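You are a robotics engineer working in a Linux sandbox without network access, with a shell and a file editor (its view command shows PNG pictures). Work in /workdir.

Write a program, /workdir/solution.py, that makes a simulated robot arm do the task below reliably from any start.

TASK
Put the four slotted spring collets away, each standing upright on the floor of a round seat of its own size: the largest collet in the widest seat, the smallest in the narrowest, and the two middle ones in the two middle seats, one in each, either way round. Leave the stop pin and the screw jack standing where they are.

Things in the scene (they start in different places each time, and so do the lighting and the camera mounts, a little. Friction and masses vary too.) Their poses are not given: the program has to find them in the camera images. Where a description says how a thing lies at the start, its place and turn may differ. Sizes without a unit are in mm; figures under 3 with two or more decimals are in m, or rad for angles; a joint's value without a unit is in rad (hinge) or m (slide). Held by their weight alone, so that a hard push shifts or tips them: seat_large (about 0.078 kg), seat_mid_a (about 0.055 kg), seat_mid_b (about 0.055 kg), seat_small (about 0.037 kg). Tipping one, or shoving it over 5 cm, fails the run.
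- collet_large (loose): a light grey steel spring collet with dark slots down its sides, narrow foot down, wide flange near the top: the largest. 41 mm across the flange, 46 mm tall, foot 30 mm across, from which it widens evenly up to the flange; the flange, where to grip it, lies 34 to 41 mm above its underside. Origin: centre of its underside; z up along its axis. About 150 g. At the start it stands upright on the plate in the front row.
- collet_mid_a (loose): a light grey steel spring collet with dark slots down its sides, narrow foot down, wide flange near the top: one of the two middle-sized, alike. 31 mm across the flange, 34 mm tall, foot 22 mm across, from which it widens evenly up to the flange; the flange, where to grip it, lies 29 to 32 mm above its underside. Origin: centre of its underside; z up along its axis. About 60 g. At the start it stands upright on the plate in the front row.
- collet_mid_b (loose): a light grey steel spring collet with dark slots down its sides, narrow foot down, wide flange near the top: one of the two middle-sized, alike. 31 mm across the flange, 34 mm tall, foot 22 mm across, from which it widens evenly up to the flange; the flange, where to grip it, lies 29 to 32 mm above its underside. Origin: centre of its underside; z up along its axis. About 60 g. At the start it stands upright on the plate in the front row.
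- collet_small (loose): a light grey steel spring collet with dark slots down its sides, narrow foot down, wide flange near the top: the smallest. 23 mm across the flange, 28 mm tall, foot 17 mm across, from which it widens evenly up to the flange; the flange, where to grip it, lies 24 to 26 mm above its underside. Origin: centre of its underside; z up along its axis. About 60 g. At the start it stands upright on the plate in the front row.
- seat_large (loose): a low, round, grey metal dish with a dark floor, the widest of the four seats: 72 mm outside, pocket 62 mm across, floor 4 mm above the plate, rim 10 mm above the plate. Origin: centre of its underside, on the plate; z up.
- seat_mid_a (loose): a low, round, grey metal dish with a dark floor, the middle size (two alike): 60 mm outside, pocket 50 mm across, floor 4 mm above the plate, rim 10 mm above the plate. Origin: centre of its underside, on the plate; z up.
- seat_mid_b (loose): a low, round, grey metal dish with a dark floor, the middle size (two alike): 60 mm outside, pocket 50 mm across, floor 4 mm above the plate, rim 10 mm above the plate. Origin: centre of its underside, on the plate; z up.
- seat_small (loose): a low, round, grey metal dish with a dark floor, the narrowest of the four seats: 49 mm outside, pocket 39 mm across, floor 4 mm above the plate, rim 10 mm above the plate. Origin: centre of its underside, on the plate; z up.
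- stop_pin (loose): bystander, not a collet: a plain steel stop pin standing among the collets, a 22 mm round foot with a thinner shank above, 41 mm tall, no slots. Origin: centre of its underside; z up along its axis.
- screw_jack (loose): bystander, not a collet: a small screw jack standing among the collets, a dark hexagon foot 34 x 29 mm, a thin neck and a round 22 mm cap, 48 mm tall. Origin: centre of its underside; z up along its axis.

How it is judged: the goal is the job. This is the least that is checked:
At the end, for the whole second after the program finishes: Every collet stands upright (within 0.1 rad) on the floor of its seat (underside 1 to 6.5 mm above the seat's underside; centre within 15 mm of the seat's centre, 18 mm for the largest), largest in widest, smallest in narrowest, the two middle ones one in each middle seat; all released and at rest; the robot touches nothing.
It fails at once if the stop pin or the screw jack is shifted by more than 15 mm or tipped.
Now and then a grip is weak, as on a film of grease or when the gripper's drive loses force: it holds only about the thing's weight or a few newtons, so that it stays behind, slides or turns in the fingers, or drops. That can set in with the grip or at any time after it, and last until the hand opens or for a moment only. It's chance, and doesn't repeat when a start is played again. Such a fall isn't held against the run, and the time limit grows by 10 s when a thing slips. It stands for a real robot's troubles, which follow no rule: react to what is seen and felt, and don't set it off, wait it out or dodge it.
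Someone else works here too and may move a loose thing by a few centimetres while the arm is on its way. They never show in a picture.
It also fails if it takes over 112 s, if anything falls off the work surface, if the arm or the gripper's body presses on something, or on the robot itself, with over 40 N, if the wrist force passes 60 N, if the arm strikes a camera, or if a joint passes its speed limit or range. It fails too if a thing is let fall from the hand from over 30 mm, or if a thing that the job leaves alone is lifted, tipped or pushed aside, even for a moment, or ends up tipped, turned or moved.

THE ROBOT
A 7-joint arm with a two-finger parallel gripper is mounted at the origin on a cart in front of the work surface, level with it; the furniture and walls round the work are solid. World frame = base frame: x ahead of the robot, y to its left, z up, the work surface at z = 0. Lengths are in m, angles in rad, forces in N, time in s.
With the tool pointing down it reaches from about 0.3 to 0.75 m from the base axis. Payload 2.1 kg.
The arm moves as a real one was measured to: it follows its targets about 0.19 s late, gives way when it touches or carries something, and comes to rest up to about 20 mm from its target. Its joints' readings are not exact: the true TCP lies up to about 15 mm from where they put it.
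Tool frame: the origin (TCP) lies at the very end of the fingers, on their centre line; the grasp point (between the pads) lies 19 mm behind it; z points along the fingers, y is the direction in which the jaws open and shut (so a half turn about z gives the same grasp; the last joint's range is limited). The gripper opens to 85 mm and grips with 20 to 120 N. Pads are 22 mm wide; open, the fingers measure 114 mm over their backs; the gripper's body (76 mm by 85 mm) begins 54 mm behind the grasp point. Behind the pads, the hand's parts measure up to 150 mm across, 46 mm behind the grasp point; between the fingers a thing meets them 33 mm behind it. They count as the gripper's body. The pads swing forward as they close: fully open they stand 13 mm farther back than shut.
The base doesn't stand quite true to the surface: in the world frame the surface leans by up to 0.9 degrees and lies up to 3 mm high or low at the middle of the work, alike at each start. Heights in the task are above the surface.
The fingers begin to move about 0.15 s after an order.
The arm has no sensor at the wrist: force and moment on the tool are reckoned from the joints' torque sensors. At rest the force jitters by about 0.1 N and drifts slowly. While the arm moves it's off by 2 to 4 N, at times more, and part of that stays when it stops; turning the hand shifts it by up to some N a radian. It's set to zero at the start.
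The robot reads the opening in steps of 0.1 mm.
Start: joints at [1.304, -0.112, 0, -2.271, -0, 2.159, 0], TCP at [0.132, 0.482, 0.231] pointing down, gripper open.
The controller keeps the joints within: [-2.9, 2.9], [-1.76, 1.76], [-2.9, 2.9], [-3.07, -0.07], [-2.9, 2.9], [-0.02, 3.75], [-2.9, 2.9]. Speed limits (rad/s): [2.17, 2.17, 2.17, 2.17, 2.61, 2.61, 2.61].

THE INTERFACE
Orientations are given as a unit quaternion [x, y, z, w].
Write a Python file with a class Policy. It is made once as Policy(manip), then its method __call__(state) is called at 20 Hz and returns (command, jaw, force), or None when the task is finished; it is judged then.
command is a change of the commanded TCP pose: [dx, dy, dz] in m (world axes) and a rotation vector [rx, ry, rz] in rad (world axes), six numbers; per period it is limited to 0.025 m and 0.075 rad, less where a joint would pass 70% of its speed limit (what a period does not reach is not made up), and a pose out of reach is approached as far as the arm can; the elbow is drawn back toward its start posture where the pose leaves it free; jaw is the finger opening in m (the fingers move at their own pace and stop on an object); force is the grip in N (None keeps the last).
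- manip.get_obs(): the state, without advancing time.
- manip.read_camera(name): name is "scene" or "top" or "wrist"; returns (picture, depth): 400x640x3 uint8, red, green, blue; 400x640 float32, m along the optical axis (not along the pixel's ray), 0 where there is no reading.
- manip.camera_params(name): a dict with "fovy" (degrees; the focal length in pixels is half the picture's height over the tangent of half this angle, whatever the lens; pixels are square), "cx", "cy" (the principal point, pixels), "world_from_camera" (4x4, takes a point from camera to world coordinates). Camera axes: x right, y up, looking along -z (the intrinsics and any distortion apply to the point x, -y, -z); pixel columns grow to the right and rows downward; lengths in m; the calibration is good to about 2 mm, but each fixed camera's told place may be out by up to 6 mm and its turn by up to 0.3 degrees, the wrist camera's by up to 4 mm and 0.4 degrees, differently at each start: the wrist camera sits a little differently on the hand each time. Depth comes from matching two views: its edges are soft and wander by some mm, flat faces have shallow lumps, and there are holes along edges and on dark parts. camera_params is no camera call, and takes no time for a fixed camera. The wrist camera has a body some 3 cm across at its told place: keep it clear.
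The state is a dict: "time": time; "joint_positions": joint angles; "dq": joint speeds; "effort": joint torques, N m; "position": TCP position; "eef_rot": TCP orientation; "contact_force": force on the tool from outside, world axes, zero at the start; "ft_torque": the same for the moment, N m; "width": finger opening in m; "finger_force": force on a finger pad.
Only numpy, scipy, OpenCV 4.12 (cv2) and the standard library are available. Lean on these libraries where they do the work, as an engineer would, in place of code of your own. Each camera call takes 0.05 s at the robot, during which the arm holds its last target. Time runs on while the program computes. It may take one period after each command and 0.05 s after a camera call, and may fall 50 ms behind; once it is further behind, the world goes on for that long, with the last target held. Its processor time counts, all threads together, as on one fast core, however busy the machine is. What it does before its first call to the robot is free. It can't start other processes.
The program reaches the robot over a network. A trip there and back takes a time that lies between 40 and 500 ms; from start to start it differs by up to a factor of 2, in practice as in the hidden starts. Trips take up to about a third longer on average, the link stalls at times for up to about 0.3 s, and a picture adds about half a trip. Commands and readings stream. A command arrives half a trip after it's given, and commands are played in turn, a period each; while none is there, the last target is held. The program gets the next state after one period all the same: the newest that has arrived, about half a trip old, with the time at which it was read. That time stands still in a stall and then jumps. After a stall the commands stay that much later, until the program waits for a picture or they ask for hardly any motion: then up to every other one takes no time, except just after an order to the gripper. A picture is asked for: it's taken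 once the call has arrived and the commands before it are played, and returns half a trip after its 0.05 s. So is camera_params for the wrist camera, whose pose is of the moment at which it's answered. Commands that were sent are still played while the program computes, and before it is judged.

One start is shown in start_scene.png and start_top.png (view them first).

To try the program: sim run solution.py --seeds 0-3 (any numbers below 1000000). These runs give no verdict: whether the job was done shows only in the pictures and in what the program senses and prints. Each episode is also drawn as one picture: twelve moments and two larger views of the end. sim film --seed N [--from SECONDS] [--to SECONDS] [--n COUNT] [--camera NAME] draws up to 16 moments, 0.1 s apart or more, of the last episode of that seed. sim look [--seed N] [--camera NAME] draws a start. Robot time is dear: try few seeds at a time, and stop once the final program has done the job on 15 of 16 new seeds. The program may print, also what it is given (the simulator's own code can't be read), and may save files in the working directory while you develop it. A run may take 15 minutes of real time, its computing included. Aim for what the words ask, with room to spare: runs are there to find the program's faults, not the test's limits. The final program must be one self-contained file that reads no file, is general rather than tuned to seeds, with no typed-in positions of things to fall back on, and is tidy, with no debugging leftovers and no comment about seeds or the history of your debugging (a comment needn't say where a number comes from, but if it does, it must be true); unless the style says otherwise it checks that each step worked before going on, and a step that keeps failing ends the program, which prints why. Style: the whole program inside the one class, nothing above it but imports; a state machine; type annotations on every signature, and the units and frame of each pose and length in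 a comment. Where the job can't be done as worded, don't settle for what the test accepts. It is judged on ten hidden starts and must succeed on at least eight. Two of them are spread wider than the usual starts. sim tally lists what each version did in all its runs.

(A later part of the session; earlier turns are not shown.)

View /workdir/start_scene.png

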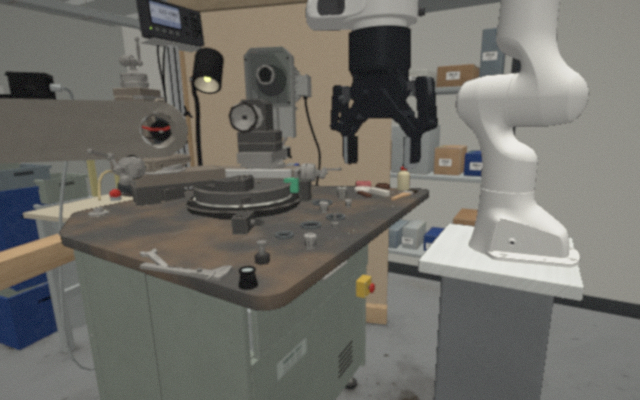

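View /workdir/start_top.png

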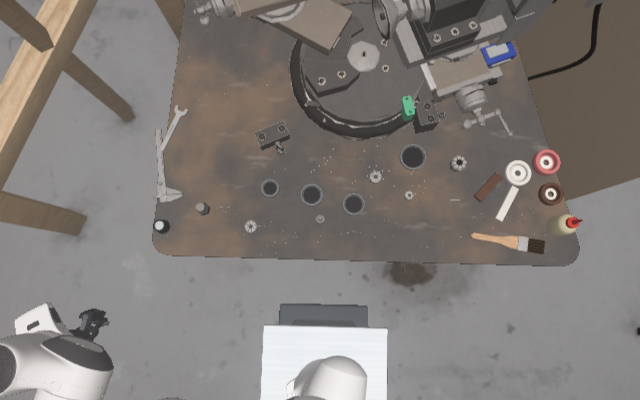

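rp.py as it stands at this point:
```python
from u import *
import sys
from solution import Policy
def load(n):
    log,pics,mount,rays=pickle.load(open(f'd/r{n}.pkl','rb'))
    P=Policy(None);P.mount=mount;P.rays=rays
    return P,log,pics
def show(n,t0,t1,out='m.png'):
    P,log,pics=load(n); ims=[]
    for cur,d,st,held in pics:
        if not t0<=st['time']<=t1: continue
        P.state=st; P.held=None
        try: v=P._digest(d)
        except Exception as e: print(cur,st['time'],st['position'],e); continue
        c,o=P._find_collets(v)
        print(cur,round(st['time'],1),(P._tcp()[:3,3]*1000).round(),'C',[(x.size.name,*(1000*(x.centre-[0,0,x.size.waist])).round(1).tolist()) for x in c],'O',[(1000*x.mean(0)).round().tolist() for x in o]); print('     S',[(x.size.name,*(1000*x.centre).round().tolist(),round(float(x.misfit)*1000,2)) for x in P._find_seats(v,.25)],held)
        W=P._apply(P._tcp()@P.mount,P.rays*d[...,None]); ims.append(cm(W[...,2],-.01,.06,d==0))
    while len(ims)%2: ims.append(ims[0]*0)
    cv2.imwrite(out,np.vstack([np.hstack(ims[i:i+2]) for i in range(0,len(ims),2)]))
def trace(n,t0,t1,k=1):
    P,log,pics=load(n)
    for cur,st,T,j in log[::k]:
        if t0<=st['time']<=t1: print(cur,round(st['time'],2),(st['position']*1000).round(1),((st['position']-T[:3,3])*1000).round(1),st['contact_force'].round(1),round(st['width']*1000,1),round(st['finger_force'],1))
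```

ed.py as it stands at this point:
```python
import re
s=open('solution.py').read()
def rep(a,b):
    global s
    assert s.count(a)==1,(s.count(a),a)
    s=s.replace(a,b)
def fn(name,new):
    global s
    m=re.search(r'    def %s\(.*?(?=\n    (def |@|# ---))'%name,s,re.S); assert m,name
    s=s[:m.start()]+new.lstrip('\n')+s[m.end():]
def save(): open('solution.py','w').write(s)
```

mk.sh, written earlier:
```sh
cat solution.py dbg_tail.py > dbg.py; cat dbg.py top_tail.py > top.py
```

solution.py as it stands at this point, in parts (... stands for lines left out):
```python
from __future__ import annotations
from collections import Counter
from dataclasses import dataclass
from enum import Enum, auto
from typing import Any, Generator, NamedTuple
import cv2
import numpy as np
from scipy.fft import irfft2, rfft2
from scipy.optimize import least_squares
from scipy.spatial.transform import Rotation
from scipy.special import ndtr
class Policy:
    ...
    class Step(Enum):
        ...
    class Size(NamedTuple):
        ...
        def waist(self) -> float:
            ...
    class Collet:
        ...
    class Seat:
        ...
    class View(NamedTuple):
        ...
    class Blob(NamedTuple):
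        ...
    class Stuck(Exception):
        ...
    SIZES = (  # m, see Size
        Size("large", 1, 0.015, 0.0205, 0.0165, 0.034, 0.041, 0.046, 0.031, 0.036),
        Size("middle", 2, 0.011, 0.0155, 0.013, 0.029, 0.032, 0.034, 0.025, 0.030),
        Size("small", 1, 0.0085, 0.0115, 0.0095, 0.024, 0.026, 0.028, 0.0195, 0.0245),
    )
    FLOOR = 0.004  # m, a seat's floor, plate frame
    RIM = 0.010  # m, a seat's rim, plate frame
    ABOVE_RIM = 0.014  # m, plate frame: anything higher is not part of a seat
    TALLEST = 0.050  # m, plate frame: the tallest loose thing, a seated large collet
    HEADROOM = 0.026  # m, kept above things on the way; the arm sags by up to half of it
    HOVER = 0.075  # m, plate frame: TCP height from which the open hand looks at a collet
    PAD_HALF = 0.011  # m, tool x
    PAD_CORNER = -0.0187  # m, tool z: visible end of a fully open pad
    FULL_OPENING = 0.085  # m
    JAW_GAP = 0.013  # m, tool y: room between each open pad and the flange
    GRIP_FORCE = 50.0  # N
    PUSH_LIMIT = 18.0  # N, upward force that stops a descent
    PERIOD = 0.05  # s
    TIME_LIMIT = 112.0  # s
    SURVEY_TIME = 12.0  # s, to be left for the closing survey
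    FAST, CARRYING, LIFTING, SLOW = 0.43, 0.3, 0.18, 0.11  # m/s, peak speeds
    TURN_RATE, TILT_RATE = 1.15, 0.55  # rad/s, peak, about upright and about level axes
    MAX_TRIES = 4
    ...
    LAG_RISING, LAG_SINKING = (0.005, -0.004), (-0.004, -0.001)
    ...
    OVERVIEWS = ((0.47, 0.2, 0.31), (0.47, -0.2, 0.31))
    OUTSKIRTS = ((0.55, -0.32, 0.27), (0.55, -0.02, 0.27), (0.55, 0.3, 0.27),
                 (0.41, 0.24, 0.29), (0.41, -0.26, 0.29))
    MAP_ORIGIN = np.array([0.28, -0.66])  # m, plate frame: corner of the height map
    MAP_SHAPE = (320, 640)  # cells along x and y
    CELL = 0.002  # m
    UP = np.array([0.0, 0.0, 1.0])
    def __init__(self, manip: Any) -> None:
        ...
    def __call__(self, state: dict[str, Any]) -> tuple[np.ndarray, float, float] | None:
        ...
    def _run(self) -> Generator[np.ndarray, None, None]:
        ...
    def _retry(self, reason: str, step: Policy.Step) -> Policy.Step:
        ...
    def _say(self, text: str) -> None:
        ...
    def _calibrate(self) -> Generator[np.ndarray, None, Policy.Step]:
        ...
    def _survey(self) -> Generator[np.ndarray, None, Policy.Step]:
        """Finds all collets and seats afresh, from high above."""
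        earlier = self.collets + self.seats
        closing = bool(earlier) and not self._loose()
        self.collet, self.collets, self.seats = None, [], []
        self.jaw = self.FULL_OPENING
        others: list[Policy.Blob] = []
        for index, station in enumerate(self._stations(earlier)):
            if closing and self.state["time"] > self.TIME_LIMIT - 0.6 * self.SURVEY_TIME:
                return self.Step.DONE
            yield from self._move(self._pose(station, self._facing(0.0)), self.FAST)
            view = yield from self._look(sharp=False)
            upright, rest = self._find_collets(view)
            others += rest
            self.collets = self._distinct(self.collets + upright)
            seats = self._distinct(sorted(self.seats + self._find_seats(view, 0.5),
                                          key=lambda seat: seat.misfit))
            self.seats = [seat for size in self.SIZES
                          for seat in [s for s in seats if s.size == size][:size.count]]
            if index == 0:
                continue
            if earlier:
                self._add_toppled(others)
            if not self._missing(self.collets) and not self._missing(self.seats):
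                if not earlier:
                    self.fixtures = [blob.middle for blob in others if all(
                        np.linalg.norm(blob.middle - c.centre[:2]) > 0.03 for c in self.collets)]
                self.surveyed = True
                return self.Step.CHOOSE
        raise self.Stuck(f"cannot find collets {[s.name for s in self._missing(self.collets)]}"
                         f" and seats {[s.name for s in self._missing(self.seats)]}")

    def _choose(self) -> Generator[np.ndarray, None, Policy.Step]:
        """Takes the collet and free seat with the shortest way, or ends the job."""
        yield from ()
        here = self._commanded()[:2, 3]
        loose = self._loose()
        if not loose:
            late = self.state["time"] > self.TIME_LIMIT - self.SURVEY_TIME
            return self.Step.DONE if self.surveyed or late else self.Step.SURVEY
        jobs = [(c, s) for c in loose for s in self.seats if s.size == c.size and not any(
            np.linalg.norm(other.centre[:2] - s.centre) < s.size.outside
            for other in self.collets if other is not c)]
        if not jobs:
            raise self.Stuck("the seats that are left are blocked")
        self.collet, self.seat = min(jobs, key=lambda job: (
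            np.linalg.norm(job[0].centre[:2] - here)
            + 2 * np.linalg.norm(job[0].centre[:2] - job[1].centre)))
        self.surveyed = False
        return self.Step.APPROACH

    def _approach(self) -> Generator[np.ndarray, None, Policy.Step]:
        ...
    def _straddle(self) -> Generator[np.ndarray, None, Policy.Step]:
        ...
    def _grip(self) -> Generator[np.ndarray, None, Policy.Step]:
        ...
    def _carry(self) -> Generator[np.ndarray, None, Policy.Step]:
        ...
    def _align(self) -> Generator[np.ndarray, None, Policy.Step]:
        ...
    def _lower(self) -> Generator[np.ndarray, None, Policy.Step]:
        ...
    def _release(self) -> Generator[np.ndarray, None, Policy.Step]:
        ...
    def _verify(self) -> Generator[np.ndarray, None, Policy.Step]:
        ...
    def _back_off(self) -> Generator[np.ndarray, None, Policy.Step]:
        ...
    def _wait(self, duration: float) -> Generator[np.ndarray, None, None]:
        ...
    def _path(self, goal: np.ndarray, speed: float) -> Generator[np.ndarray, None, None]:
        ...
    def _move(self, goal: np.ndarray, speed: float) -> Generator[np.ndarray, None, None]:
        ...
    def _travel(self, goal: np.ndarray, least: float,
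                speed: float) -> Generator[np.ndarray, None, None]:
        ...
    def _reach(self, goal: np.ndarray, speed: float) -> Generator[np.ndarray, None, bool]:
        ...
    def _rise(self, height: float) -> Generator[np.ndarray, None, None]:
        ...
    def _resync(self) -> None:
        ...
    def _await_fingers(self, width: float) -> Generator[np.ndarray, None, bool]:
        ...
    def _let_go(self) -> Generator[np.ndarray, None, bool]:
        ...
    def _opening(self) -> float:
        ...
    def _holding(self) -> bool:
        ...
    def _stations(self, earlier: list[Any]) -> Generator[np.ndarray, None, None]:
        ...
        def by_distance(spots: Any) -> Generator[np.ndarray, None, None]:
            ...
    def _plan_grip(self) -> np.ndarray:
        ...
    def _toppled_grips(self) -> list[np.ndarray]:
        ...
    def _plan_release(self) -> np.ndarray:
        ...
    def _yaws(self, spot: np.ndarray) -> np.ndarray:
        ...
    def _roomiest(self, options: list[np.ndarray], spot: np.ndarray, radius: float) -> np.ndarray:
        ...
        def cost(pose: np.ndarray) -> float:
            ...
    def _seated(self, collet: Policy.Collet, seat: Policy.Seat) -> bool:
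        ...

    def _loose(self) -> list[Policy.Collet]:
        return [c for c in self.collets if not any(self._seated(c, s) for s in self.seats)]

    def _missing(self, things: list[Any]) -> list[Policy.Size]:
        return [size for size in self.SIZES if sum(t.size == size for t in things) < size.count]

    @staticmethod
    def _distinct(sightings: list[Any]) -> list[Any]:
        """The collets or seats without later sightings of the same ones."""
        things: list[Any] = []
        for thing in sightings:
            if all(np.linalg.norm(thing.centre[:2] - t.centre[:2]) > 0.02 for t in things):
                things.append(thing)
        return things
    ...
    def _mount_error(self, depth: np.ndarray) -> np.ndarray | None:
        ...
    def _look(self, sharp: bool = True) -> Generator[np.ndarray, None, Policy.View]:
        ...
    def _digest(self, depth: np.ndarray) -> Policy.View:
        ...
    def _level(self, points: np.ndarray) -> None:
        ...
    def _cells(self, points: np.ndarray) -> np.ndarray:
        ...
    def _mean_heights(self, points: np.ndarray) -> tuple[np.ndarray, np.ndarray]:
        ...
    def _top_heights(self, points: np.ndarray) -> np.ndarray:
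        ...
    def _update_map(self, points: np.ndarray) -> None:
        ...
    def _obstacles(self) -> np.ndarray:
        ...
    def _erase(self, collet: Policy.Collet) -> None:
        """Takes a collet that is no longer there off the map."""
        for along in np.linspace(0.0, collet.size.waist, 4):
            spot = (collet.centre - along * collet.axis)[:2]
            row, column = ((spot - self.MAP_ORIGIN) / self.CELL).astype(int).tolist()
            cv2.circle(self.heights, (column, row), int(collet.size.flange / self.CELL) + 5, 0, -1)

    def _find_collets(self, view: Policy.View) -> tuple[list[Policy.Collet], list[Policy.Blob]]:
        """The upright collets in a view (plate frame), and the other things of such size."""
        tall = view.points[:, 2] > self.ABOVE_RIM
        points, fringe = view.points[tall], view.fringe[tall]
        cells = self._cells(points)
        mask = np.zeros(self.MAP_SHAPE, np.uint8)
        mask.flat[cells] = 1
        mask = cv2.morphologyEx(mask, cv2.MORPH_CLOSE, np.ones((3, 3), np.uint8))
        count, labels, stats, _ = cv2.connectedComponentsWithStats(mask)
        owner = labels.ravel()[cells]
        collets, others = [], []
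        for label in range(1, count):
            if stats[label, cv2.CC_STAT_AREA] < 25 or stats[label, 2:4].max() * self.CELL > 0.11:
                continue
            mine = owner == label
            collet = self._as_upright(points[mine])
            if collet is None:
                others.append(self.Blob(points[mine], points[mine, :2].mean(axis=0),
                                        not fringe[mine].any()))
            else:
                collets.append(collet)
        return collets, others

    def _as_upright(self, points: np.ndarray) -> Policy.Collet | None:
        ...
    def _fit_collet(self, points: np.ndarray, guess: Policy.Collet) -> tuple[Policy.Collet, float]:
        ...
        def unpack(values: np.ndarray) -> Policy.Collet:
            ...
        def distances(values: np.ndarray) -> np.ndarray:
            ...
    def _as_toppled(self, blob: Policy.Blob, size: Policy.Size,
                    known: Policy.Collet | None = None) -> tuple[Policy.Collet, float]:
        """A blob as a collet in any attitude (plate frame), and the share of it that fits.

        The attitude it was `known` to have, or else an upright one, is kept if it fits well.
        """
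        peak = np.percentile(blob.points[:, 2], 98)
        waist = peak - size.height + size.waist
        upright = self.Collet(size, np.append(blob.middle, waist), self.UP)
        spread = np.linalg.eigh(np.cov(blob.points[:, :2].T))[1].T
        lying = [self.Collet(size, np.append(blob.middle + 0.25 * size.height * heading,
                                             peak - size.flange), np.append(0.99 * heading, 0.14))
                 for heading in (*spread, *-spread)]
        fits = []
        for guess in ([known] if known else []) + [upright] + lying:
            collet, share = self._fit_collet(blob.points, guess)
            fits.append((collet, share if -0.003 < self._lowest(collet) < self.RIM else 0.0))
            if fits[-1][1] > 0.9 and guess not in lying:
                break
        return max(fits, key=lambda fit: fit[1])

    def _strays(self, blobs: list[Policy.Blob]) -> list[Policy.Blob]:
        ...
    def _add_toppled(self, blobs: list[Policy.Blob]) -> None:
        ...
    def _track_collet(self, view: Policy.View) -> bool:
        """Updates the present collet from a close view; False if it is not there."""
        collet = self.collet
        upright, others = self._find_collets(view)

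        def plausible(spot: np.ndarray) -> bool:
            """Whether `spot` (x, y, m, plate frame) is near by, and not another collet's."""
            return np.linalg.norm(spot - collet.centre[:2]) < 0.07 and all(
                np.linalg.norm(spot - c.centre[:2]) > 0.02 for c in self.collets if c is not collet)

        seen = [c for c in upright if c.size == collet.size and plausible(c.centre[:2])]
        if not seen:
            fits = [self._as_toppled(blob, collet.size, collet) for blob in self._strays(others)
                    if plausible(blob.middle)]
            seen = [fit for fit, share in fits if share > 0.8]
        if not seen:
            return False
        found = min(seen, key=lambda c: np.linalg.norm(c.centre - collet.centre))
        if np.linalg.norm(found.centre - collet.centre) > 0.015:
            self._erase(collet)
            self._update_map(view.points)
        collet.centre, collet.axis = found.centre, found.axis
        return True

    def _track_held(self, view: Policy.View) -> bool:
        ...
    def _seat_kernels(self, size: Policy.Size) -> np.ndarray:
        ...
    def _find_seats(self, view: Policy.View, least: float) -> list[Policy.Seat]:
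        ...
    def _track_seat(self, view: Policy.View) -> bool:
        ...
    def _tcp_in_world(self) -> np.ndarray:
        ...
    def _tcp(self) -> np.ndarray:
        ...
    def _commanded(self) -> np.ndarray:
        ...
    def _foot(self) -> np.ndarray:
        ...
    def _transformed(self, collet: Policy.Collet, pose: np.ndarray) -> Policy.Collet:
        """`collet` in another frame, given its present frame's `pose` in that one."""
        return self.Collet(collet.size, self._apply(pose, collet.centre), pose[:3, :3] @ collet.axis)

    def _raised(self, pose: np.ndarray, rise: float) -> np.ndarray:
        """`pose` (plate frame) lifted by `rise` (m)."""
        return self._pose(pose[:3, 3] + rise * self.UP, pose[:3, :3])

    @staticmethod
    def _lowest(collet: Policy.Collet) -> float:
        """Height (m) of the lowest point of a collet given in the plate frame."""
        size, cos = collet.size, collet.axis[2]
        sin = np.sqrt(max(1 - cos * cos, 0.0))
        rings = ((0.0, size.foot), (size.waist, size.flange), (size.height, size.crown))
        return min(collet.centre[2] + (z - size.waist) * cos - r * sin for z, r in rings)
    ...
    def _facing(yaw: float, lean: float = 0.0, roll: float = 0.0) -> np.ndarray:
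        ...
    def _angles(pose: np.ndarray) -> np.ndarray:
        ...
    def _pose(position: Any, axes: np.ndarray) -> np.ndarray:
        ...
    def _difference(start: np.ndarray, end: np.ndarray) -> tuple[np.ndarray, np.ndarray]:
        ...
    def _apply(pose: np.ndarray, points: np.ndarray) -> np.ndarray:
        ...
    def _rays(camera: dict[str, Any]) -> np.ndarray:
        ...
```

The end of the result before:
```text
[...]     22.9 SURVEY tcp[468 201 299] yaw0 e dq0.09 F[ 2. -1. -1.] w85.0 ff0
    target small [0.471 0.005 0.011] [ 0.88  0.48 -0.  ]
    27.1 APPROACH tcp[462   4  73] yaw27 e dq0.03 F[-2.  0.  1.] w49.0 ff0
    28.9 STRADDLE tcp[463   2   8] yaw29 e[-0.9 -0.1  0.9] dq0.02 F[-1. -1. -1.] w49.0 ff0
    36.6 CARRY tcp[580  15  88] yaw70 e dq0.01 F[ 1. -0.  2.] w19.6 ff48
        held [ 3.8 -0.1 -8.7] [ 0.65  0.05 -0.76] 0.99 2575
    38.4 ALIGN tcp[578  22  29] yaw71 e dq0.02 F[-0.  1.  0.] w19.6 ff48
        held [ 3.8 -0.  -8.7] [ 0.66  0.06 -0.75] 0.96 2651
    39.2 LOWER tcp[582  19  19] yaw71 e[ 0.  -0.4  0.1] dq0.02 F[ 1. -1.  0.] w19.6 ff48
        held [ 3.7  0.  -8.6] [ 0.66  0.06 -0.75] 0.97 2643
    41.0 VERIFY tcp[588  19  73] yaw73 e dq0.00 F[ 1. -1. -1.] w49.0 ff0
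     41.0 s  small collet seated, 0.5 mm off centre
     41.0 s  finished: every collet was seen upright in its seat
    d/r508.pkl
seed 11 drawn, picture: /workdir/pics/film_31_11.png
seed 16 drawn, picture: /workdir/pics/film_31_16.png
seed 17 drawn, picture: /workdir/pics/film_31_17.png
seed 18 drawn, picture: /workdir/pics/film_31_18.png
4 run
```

```bash
cd /workdir; python3 -c "
from rp import *
show(530,22,29)
P,log,pics=load(530)
for cur,d,st,h in pics:
    if st['time']<22: continue
    P.state=st;v=P._digest(d)
    for b in P._find_collets(v)[1]:
        if b.middle[0]<.63: print(round(st['time']),b.middle,b.whole,len(b.points),[(c.centre.round(3),c.axis.round(2),round(s,2)) for c,s in [P._as_toppled(b,P.SIZES[1])]])
"
```

View /workdir/m.png

```text
Traceback (most recent call last):
  File "<string>", line 3, in <module>
    show(530,22,29)
    ~~~~^^^^^^^^^^^
  File "/workdir/rp.py", line 16, in show
    print(cur,round(st['time'],1),(P._tcp()[:3,3]*1000).round(),'C',[(x.size.name,*(1000*(x.centre-[0,0,x.size.waist])).round(1).tolist()) for x in c],'O',[(1000*x.mean(0)).round().tolist() for x in o]); print('     S',[(x.size.name,*(1000*x.centre).round().tolist(),round(float(x.misfit)*1000,2)) for x in P._find_seats(v,.25)],held)
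                                                                                                                                                                  ^^^^^^
AttributeError: 'Blob' object has no attribute 'mean'
```

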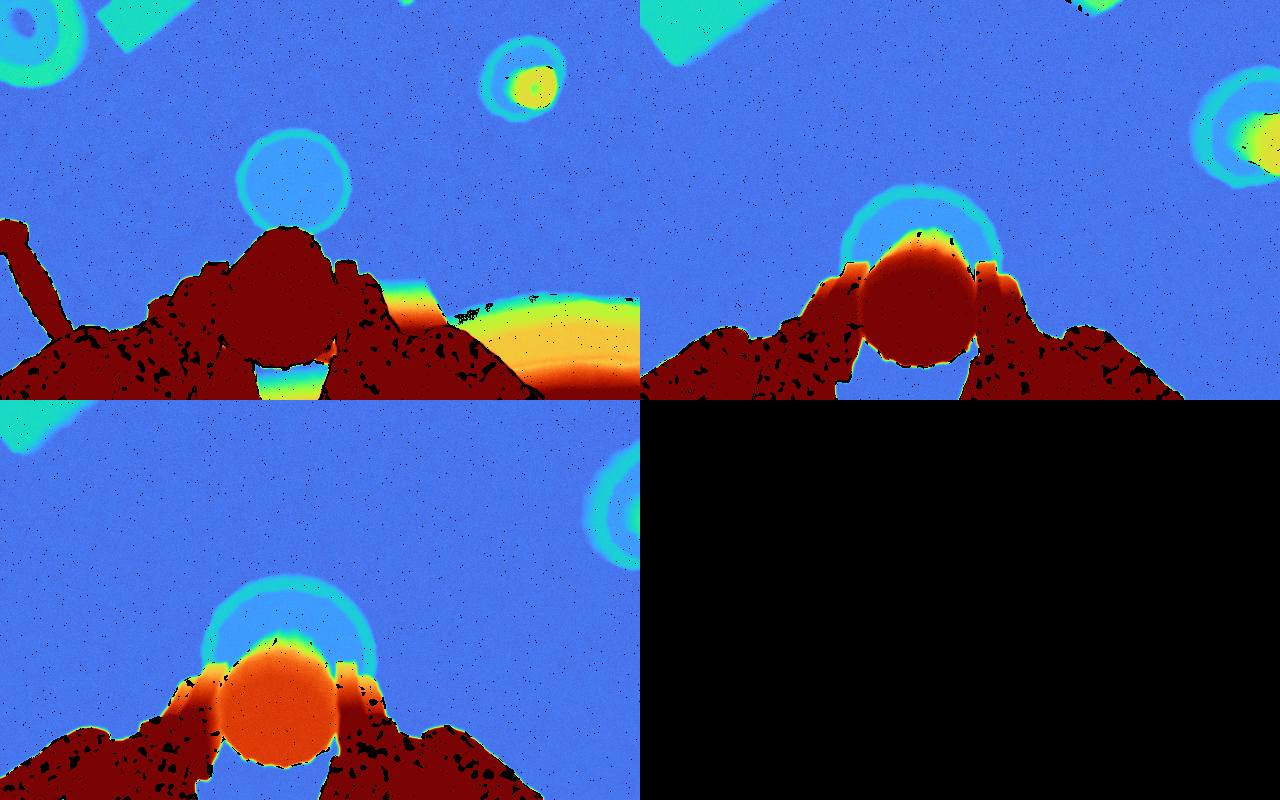

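```bash
cd /workdir; sed -i 's/x.mean(0)/x.points.mean(0)/' rp.py; python3 -c "
from rp import *
show(530,22,29)
P,log,pics=load(530)
for cur,d,st,h in pics:
    if st['time']<22: continue
    P.state=st;v=P._digest(d)
    for b in P._find_collets(v)[1]:
        if b.middle[0]<.63: print(round(st['time']),b.middle,b.whole,len(b.points),[(c.centre.round(3),c.axis.round(2),round(s,2)) for c,s in [P._as_toppled(b,P.SIZES[1])]])
"
```

View /workdir/m.png

```text
SURVEY 22.9 [ 471. -206.  307.] C [('small', 547.5, 148.2, 5.7)] O [[416.0, -178.0, 42.0], [438.0, -347.0, 22.0], [519.0, -61.0, 24.0], [543.0, -449.0, 14.0], [640.0, 131.0, 38.0], [649.0, -461.0, 99.0], [695.0, 26.0, 30.0], [710.0, -356.0, 89.0], [769.0, -323.0, 24.0]]
     S [('middle', 489.0, -215.0, 1.08), ('small', 449.0, -15.0, 1.23), ('middle', 473.0, 117.0, 1.31)] None
SURVEY 25.2 [468. 201. 302.] C [('large', 416.5, 196.6, -0.1), ('middle', 552.1, 160.5, -0.3), ('small', 576.1, 292.0, -0.4)] O [[408.0, 427.0, 30.0], [524.0, -49.0, 23.0], [644.0, 146.0, 41.0], [672.0, -97.0, 37.0], [733.0, 54.0, 37.0]]
     S [('middle', 479.0, 121.0, 1.29), ('small', 455.0, -13.0, 1.38), ('large', 473.0, 287.0, 1.42)] None
SURVEY 27.1 [517. -70. 199.] C [('middle', 547.2, 156.5, -0.3)] O [[421.0, -169.0, 35.0], [521.0, -56.0, 24.0], [641.0, 140.0, 39.0]]
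     S [('small', 451.0, -13.0, 0.98), ('middle', 475.0, 121.0, 1.31), ('middle', 491.0, -213.0, 1.36)] None
SURVEY 28.6 [552. -18. 266.] C [('middle', 548.5, 156.8, 0.0), ('small', 573.5, 289.1, -0.3)] O [[426.0, 188.0, 42.0], [431.0, -170.0, 19.0], [523.0, -56.0, 25.0], [642.0, 141.0, 40.0]]
     S [('large', 471.0, 285.0, 1.01), ('middle', 475.0, 119.0, 1.1), ('small', 451.0, -13.0, 1.1), ('middle', 491.0, -213.0, 1.32)] None
23 [ 0.4163 -0.1775] True 361 [(array([ 0.423, -0.18 ,  0.043]), array([ 0.26, -0.1 ,  0.96]), 0.0)]
23 [ 0.438  -0.3474] True 182 [(array([ 0.437, -0.346,  0.038]), array([ 0.03, -0.05,  1.  ]), 0.87)]
23 [ 0.5191 -0.0608] True 649 [(array([ 0.527, -0.047,  0.015]), array([0.35, 0.93, 0.06]), 0.91)]
23 [ 0.5426 -0.4494] True 16 [(array([ 0.542, -0.451,  0.019]), array([-0.66, -0.74, -0.16]), 0.75)]
25 [0.4083 0.4275] True 787 [(array([0.41 , 0.419, 0.02 ]), array([ 0.07, -1.  , -0.03]), 0.55)]
25 [ 0.5237 -0.0494] True 779 [(array([ 0.53 , -0.042,  0.015]), array([0.3 , 0.95, 0.08]), 0.97)]
27 [ 0.421  -0.1693] True 1415 [(array([ 0.423, -0.17 ,  0.044]), array([0.08, 0.01, 1.  ]), 0.0)]
27 [ 0.5215 -0.0562] True 1101 [(array([ 0.529, -0.042,  0.015]), array([0.33, 0.94, 0.07]), 0.96)]
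29 [0.4265 0.1882] False 564 [(array([0.418, 0.191, 0.042]), array([-0.11,  0.02,  0.99]), 0.0)]
29 [ 0.4307 -0.1704] False 241 [(array([ 0.42 , -0.173,  0.017]), array([0.08, 0.  , 1.  ]), 0.0)]
29 [ 0.5227 -0.0558] True 847 [(array([ 0.529, -0.045,  0.015]), array([0.34, 0.94, 0.07]), 0.94)]
31 [ 0.371  -0.5178] True 64 [(array([ 0.382, -0.516,  0.013]), array([ 0.78, -0.29, -0.56]), 0.52)]
31 [ 0.4142 -0.1796] True 536 [(array([ 0.417, -0.178,  0.045]), array([0.08, 0.04, 1.  ]), 0.0)]
31 [ 0.4368 -0.3478] True 179 [(array([ 0.435, -0.346,  0.038]), array([ 0.08, -0.1 ,  0.99]), 0.78)]
31 [ 0.5124 -0.5764] False 400 [(array([ 0.512, -0.578,  0.017]), array([0.02, 0.45, 0.9 ]), 0.0)]
31 [ 0.5176 -0.0616] True 699 [(array([ 0.526, -0.048,  0.015]), array([0.36, 0.93, 0.04]), 0.93)]
31 [ 0.5917 -0.5772] False 1367 [(array([ 0.603, -0.575,  0.015]), array([ 0.92, -0.04, -0.39]), 0.2)]
32 [ 0.4268 -0.182 ] False 246 [(array([ 0.429, -0.177,  0.045]), array([0.04, 0.15, 0.99]), 0.0)]
32 [ 0.4408 -0.3484] True 233 [(array([ 0.441, -0.348,  0.038]), array([-0.,  0.,  1.]), 0.8)]
32 [ 0.4794 -0.4786] True 2586 [(array([ 0.492, -0.475,  0.018]), array([ 0.99,  0.11, -0.05]), 0.29)]
32 [ 0.5105 -0.585 ] False 1131 [(array([ 0.521, -0.588,  0.011]), array([ 0.86, -0.09, -0.5 ]), 0.32)]
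32 [ 0.5218 -0.0622] True 1178 [(array([ 0.526, -0.047,  0.015]), array([0.3 , 0.95, 0.05]), 0.93)]
32 [ 0.5644 -0.5125] True 635 [(array([ 0.564, -0.511,  0.009]), array([ 0.01, -0.07,  1.  ]), 0.0)]
32 [ 0.5929 -0.5892] False 2610 [(array([ 0.584, -0.596,  0.018]), array([-0.76, -0.59, -0.27]), 0.04)]
36 [0.4071 0.4298] True 756 [(array([0.412, 0.423, 0.019]), array([ 0.53, -0.85, -0.08]), 0.5)]
36 [ 0.5241 -0.0477] True 719 [(array([ 0.531, -0.041,  0.015]), array([0.25, 0.97, 0.07]), 0.95)]
38 [0.4205 0.4279] False 195 [(array([0.426, 0.424, 0.02 ]), array([ 0.03, -1.  , -0.05]), 0.87)]
38 [0.4295 0.2008] False 538 [(array([0.422, 0.2  , 0.043]), array([0.1 , 0.05, 0.99]), 0.0)]
38 [0.5229 0.4419] True 82 [(array([0.525, 0.44 , 0.014]), array([ 0.09, -0.08,  0.99]), 0.0)]
```

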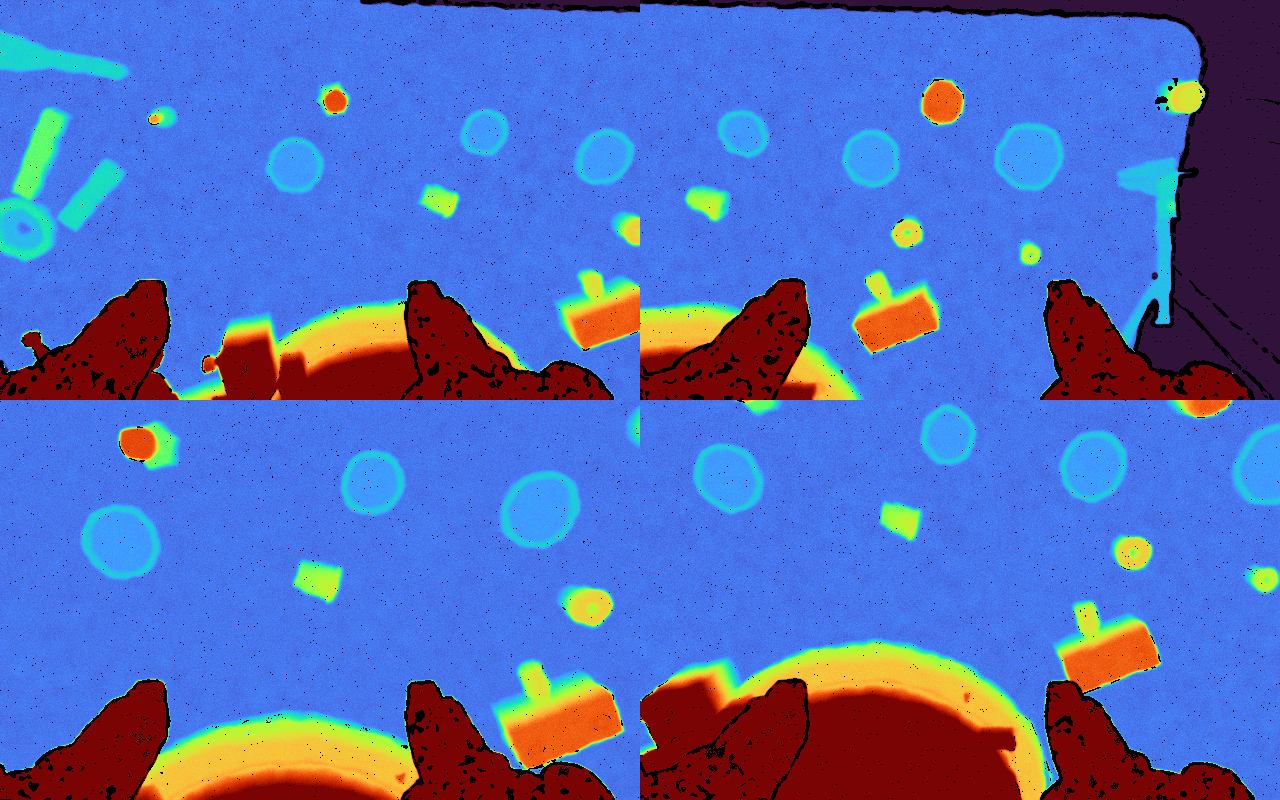

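```bash
cd /workdir; python3 - <<'E'
from ed import *
rep('''    def _find_collets(self, view: Policy.View) -> tuple[list[Policy.Collet], list[Policy.Blob]]:
        """The upright collets in a view (plate frame), and the other things of such size."""
''','''    def _find_collets(self, view: Policy.View,
                      strict: bool) -> tuple[list[Policy.Collet], list[Policy.Blob]]:
        """The upright collets in a view (plate frame), and the other things of such size.

        If `strict`, a thing that is not seen whole does not count as a collet.
        """
''')
rep('''            collet = self._as_upright(points[mine])
            if collet is None:
                others.append(self.Blob(points[mine], points[mine, :2].mean(axis=0),
                                        not fringe[mine].any()))
''','''            blob = self.Blob(points[mine], points[mine, :2].mean(axis=0), not fringe[mine].any())
            collet = self._as_upright(blob.points) if blob.whole or not strict else None
            if collet is None:
                others.append(blob)
''')
rep("upright, rest = self._find_collets(view)","upright, rest = self._find_collets(view, strict=True)")
rep("upright, others = self._find_collets(view)","upright, others = self._find_collets(view, strict=False)")
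rep('''            fits.append((collet, share if -0.003 < self._lowest(collet) < self.RIM else 0.0))
''','''            # It must rest on something, and its head must be wider than a pin's or a jack's.
            head = blob.points[(blob.points - collet.centre) @ collet.axis > -0.3 * size.waist]
            sound = (-0.003 < self._lowest(collet) < self.RIM and len(head) > 20
                     and np.ptp(head[:, :2], axis=0).max() > 1.25 * size.flange)
            fits.append((collet, share if sound else 0.0))
''')
rep('''            self.collets = self._distinct(self.collets + upright)
            seats = self._distinct(sorted(self.seats + self._find_seats(view, 0.5),
                                          key=lambda seat: seat.misfit))
            self.seats = [seat for size in self.SIZES
                          for seat in [s for s in seats if s.size == size][:size.count]]
''','''            self.collets = self._one_set(upright + self.collets)
            self.seats = self._one_set(sorted(self.seats + self._find_seats(view, 0.5),
                                              key=lambda seat: seat.misfit))
''')
rep('''    @staticmethod
    def _distinct(''','''    def _one_set(self, sightings: list[Any]) -> list[Any]:
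        """The first sightings of collets or seats, no more of each size than there are."""
        things = self._distinct(sightings)
        return [thing for size in self.SIZES
                for thing in [t for t in things if t.size == size][:size.count]]

    @staticmethod
    def _distinct(''')
rep('''            raise self.Stuck("the seats that are left are blocked")''','''            return self._retry("the seats that are left are blocked", self.Step.SURVEY)''')
save()
E
sed -i 's/_find_collets(v)/_find_collets(v,True)/' rp.py
python3 -c "
from rp import *
import glob
for n in (530,940,508):
  P,log,pics=load(n)
  for cur,d,st,h in pics:
    if cur!='SURVEY': continue
    P.state=st;v=P._digest(d);c,o=P._find_collets(v,True)
    print(n,[x.size.name for x in c],[(b.middle.round(2),b.whole,z.name,round(s,2)) for b in o for z in P.SIZES for c,s in [P._as_toppled(b,z)] if s>.7])
"
sed -i 's/want=s.SIZES\[.*\]$/want=s.SIZES[0]/' top_tail.py; sh mk.sh; rm d/r*.pkl; sim run top.py --seeds 19,20
```

```text
530 ['large', 'middle', 'middle', 'small'] []
530 ['middle'] [(array([0.55, 0.15], dtype=float32), False, 'small', 0.83)]
530 [] [(array([ 0.52, -0.06], dtype=float32), True, 'middle', 0.91), (array([0.55, 0.15], dtype=float32), False, 'middle', 0.96), (array([0.55, 0.15], dtype=float32), False, 'small', 0.81)]
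530 ['large', 'middle', 'small'] [(array([ 0.52, -0.05], dtype=float32), True, 'middle', 0.97)]
530 ['middle'] [(array([ 0.52, -0.06], dtype=float32), True, 'middle', 0.96), (array([ 0.52, -0.06], dtype=float32), True, 'small', 0.73)]
530 ['middle', 'small'] [(array([0.43, 0.19], dtype=float32), False, 'large', 0.93), (array([ 0.52, -0.06], dtype=float32), True, 'middle', 0.94), (array([ 0.52, -0.06], dtype=float32), True, 'small', 0.73)]
530 [] [(array([ 0.51, -0.58], dtype=float32), False, 'small', 0.77), (array([ 0.52, -0.06], dtype=float32), True, 'middle', 0.93)]
530 [] [(array([ 0.52, -0.06], dtype=float32), True, 'middle', 0.93)]
530 ['large', 'middle', 'small'] [(array([ 0.52, -0.05], dtype=float32), True, 'middle', 0.95), (array([ 0.52, -0.05], dtype=float32), True, 'small', 0.71)]
530 ['middle', 'small'] [(array([0.42, 0.43], dtype=float32), False, 'middle', 0.82)]
940 ['middle', 'small'] []
940 ['large', 'middle', 'middle', 'small'] []
940 ['small'] [(array([0.46, 0.09], dtype=float32), True, 'middle', 0.98), (array([0.46, 0.09], dtype=float32), True, 'small', 0.7)]
940 ['large', 'middle', 'small'] [(array([0.45, 0.08], dtype=float32), True, 'middle', 0.92)]
508 ['small', 'large', 'middle'] []
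508 ['small', 'middle', 'large'] []
508 ['middle', 'large'] [(array([ 0.46, -0.  ], dtype=float32), True, 'small', 0.96), (array([ 0.77, -0.32], dtype=float32), False, 'large', 0.7)]
508 ['large', 'middle'] [(array([0.46, 0.  ], dtype=float32), True, 'small', 0.96)]
seed 19: ran (55.58 s, 0.81 s of it while the program computed)
  peaks (forces smoothed over 0.04 s; joint_speed as a share of its limit): {'wrist_N': 5.12, 'joint_speed': 0.39}
  printed:
    3.9 SURVEY tcp[473 196 300] yaw1 e dq0.08 F[ 2.  3. -0.] w85.0 ff0
    6.5 SURVEY tcp[ 464 -201  310] yaw0 e dq0.10 F[ 1.  0. -2.] w85.0 ff0
    toppled large 0.93 0.75 18.4167
    22.9 SURVEY tcp[ 473 -205  306] yaw1 e dq0.04 F[ 1.  0. -3.] w85.0 ff0
    25.4 SURVEY tcp[468 201 299] yaw0 e dq0.07 F[1. 2. 0.] w85.0 ff0
    target large [ 0.457 -0.25   0.021] [0.64 0.74 0.22]
    32.1 APPROACH tcp[ 451 -253   78] yaw-129 e dq0.00 F[ 1.  3. -2.] w67.0 ff0
    34.0 STRADDLE tcp[ 454 -250   12] yaw-130 e[ 2.9  3.2 -0. ] dq0.02 F[ 0.  0. -2.] w67.0 ff0
    34.7 STRADDLE tcp[ 462 -250   12] yaw-130 e[-1.1 -4.5 -1.5] dq0.02 F[-0. -0. -1.] w67.0 ff0
    35.5 STRADDLE tcp[ 459 -250    9] yaw-130 e[-0.7 -2.2  1.4] dq0.01 F[ 0. -0. -0.] w67.0 ff0
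    36.3 STRADDLE tcp[ 459 -249    9] yaw-129 e[-0.5 -1.6  2. ] dq0.01 F[ 1.  1. -1.] w67.0 ff0
    43.4 CARRY tcp[ 571 -338  102] yaw-116 e dq0.03 F[-1.  1. -4.] w38.5 ff50
        held [ -1.8  -0.1 -13.4] [-0.82 -0.03 -0.58] 0.99 8906
    45.1 ALIGN tcp[ 576 -341   37] yaw-116 e dq0.02 F[ 0. -0. -3.] w38.5 ff50
        held [ -1.8  -0.  -13.4] [-0.82 -0.03 -0.56] 1.0 8904
     45.1 s  large collet: its seat is not seen
    47.3 CARRY tcp[ 578 -343   58] yaw-114 e dq0.01 F[-1. -1. -6.] w38.5 ff50
        held [ -1.9  -0.1 -13.2] [-0.82 -0.03 -0.57] 0.99 8942
    48.2 ALIGN tcp[ 576 -341   38] yaw-116 e dq0.01 F[ 1. -2. -2.] w38.5 ff50
        held [ -1.9   0.3 -13.2] [-0.82 -0.02 -0.57] 0.99 8993
     48.2 s  large collet: its seat is not seen
    49.8 CARRY tcp[ 578 -342   55] yaw-116 e dq0.00 F[ 1.  0. -5.] w38.5 ff50
        held [ -1.9   0.1 -13.2] [-0.82 -0.02 -0.57] 1.0 8909
    50.8 ALIGN tcp[ 576 -339   37] yaw-118 e dq0.01 F[-0.  1. -4.] w38.5 ff50
        held [ -1.8   0.2 -13.3] [-0.82 -0.02 -0.58] 0.99 8939
     50.8 s  large collet: its seat is not seen
    53.0 CARRY tcp[ 579 -345   55] yaw-116 e dq0.00 F[ 1.  1. -6.] w38.5 ff50
        held [ -1.7   0.3 -13.4] [-0.82 -0.02 -0.57] 0.99 8947
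    54.0 ALIGN tcp[ 575 -339   39] yaw-117 e dq0.01 F[-0. -2. -4.] w38.5 ff50
        held [ -1.9  -0.1 -13.3] [-0.82 -0.02 -0.58] 0.99 8933
     54.0 s  giving up in ALIGN: large collet: its seat is not seen, 4 times
    d/r3247.pkl
seed 20: ran (42.28 s, 0.33 s of it while the program computed)
  peaks (forces smoothed over 0.04 s; joint_speed as a share of its limit): {'wrist_N': 5.84, 'joint_speed': 0.44}; upsets: ['collet_large was moved 26 mm at 6.9 s']
  printed:
    3.8 SURVEY tcp[476 195 300] yaw1 e dq0.08 F[ 5. -2.  3.] w85.0 ff0
    6.3 SURVEY tcp[ 463 -200  311] yaw0 e dq0.10 F[ 5. -1.  1.] w85.0 ff0
      8.2 s  large collet: has moved, aiming again
    toppled large 0.62 0.75 17.9
    21.7 SURVEY tcp[ 471 -206  307] yaw1 e dq0.06 F[ 4. -0. -1.] w85.0 ff0
    24.2 SURVEY tcp[468 201 299] yaw0 e dq0.09 F[ 5. -2. -1.] w85.0 ff0
    target large [ 0.486 -0.101  0.02 ] [0.8  0.56 0.21]
    28.2 APPROACH tcp[ 476 -102   75] yaw33 e dq0.01 F[ 5.  4. -2.] w67.0 ff0
    30.0 STRADDLE tcp[ 480 -102   14] yaw35 e[-2.9  0.6  1.9] dq0.02 F[ 3.  1. -0.] w67.0 ff0
    36.9 CARRY tcp[513 -44  56] yaw64 e dq0.00 F[-0. -1.  1.] w38.5 ff50
        held [  5.4   0.  -13. ] [ 0.56  0.03 -0.83] 0.99 10241
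    38.0 ALIGN tcp[516 -37  31] yaw65 e dq0.01 F[-1.  0.  1.] w38.5 ff50
        held [  5.4  -0.  -13. ] [ 0.57  0.03 -0.82] 1.0 10475
    38.9 LOWER tcp[519 -36  30] yaw65 e[ 1.6 -1.2 -1.3] dq0.01 F[-1.  0.  0.] w38.5 ff50
        held [  5.4   0.1 -12.9] [ 0.58  0.03 -0.82] 0.99 10527
    40.7 VERIFY tcp[524 -34  72] yaw67 e dq0.00 F[ 2. -1.  3.] w67.0 ff0
     40.7 s  large collet seated, 5.4 mm off centre
     40.7 s  finished: every collet was seen upright in its seat
    d/r829.pkl
seed 19 drawn, picture: /workdir/pics/film_33_19.png
seed 20 drawn, picture: /workdir/pics/film_33_20.png
2 run
```

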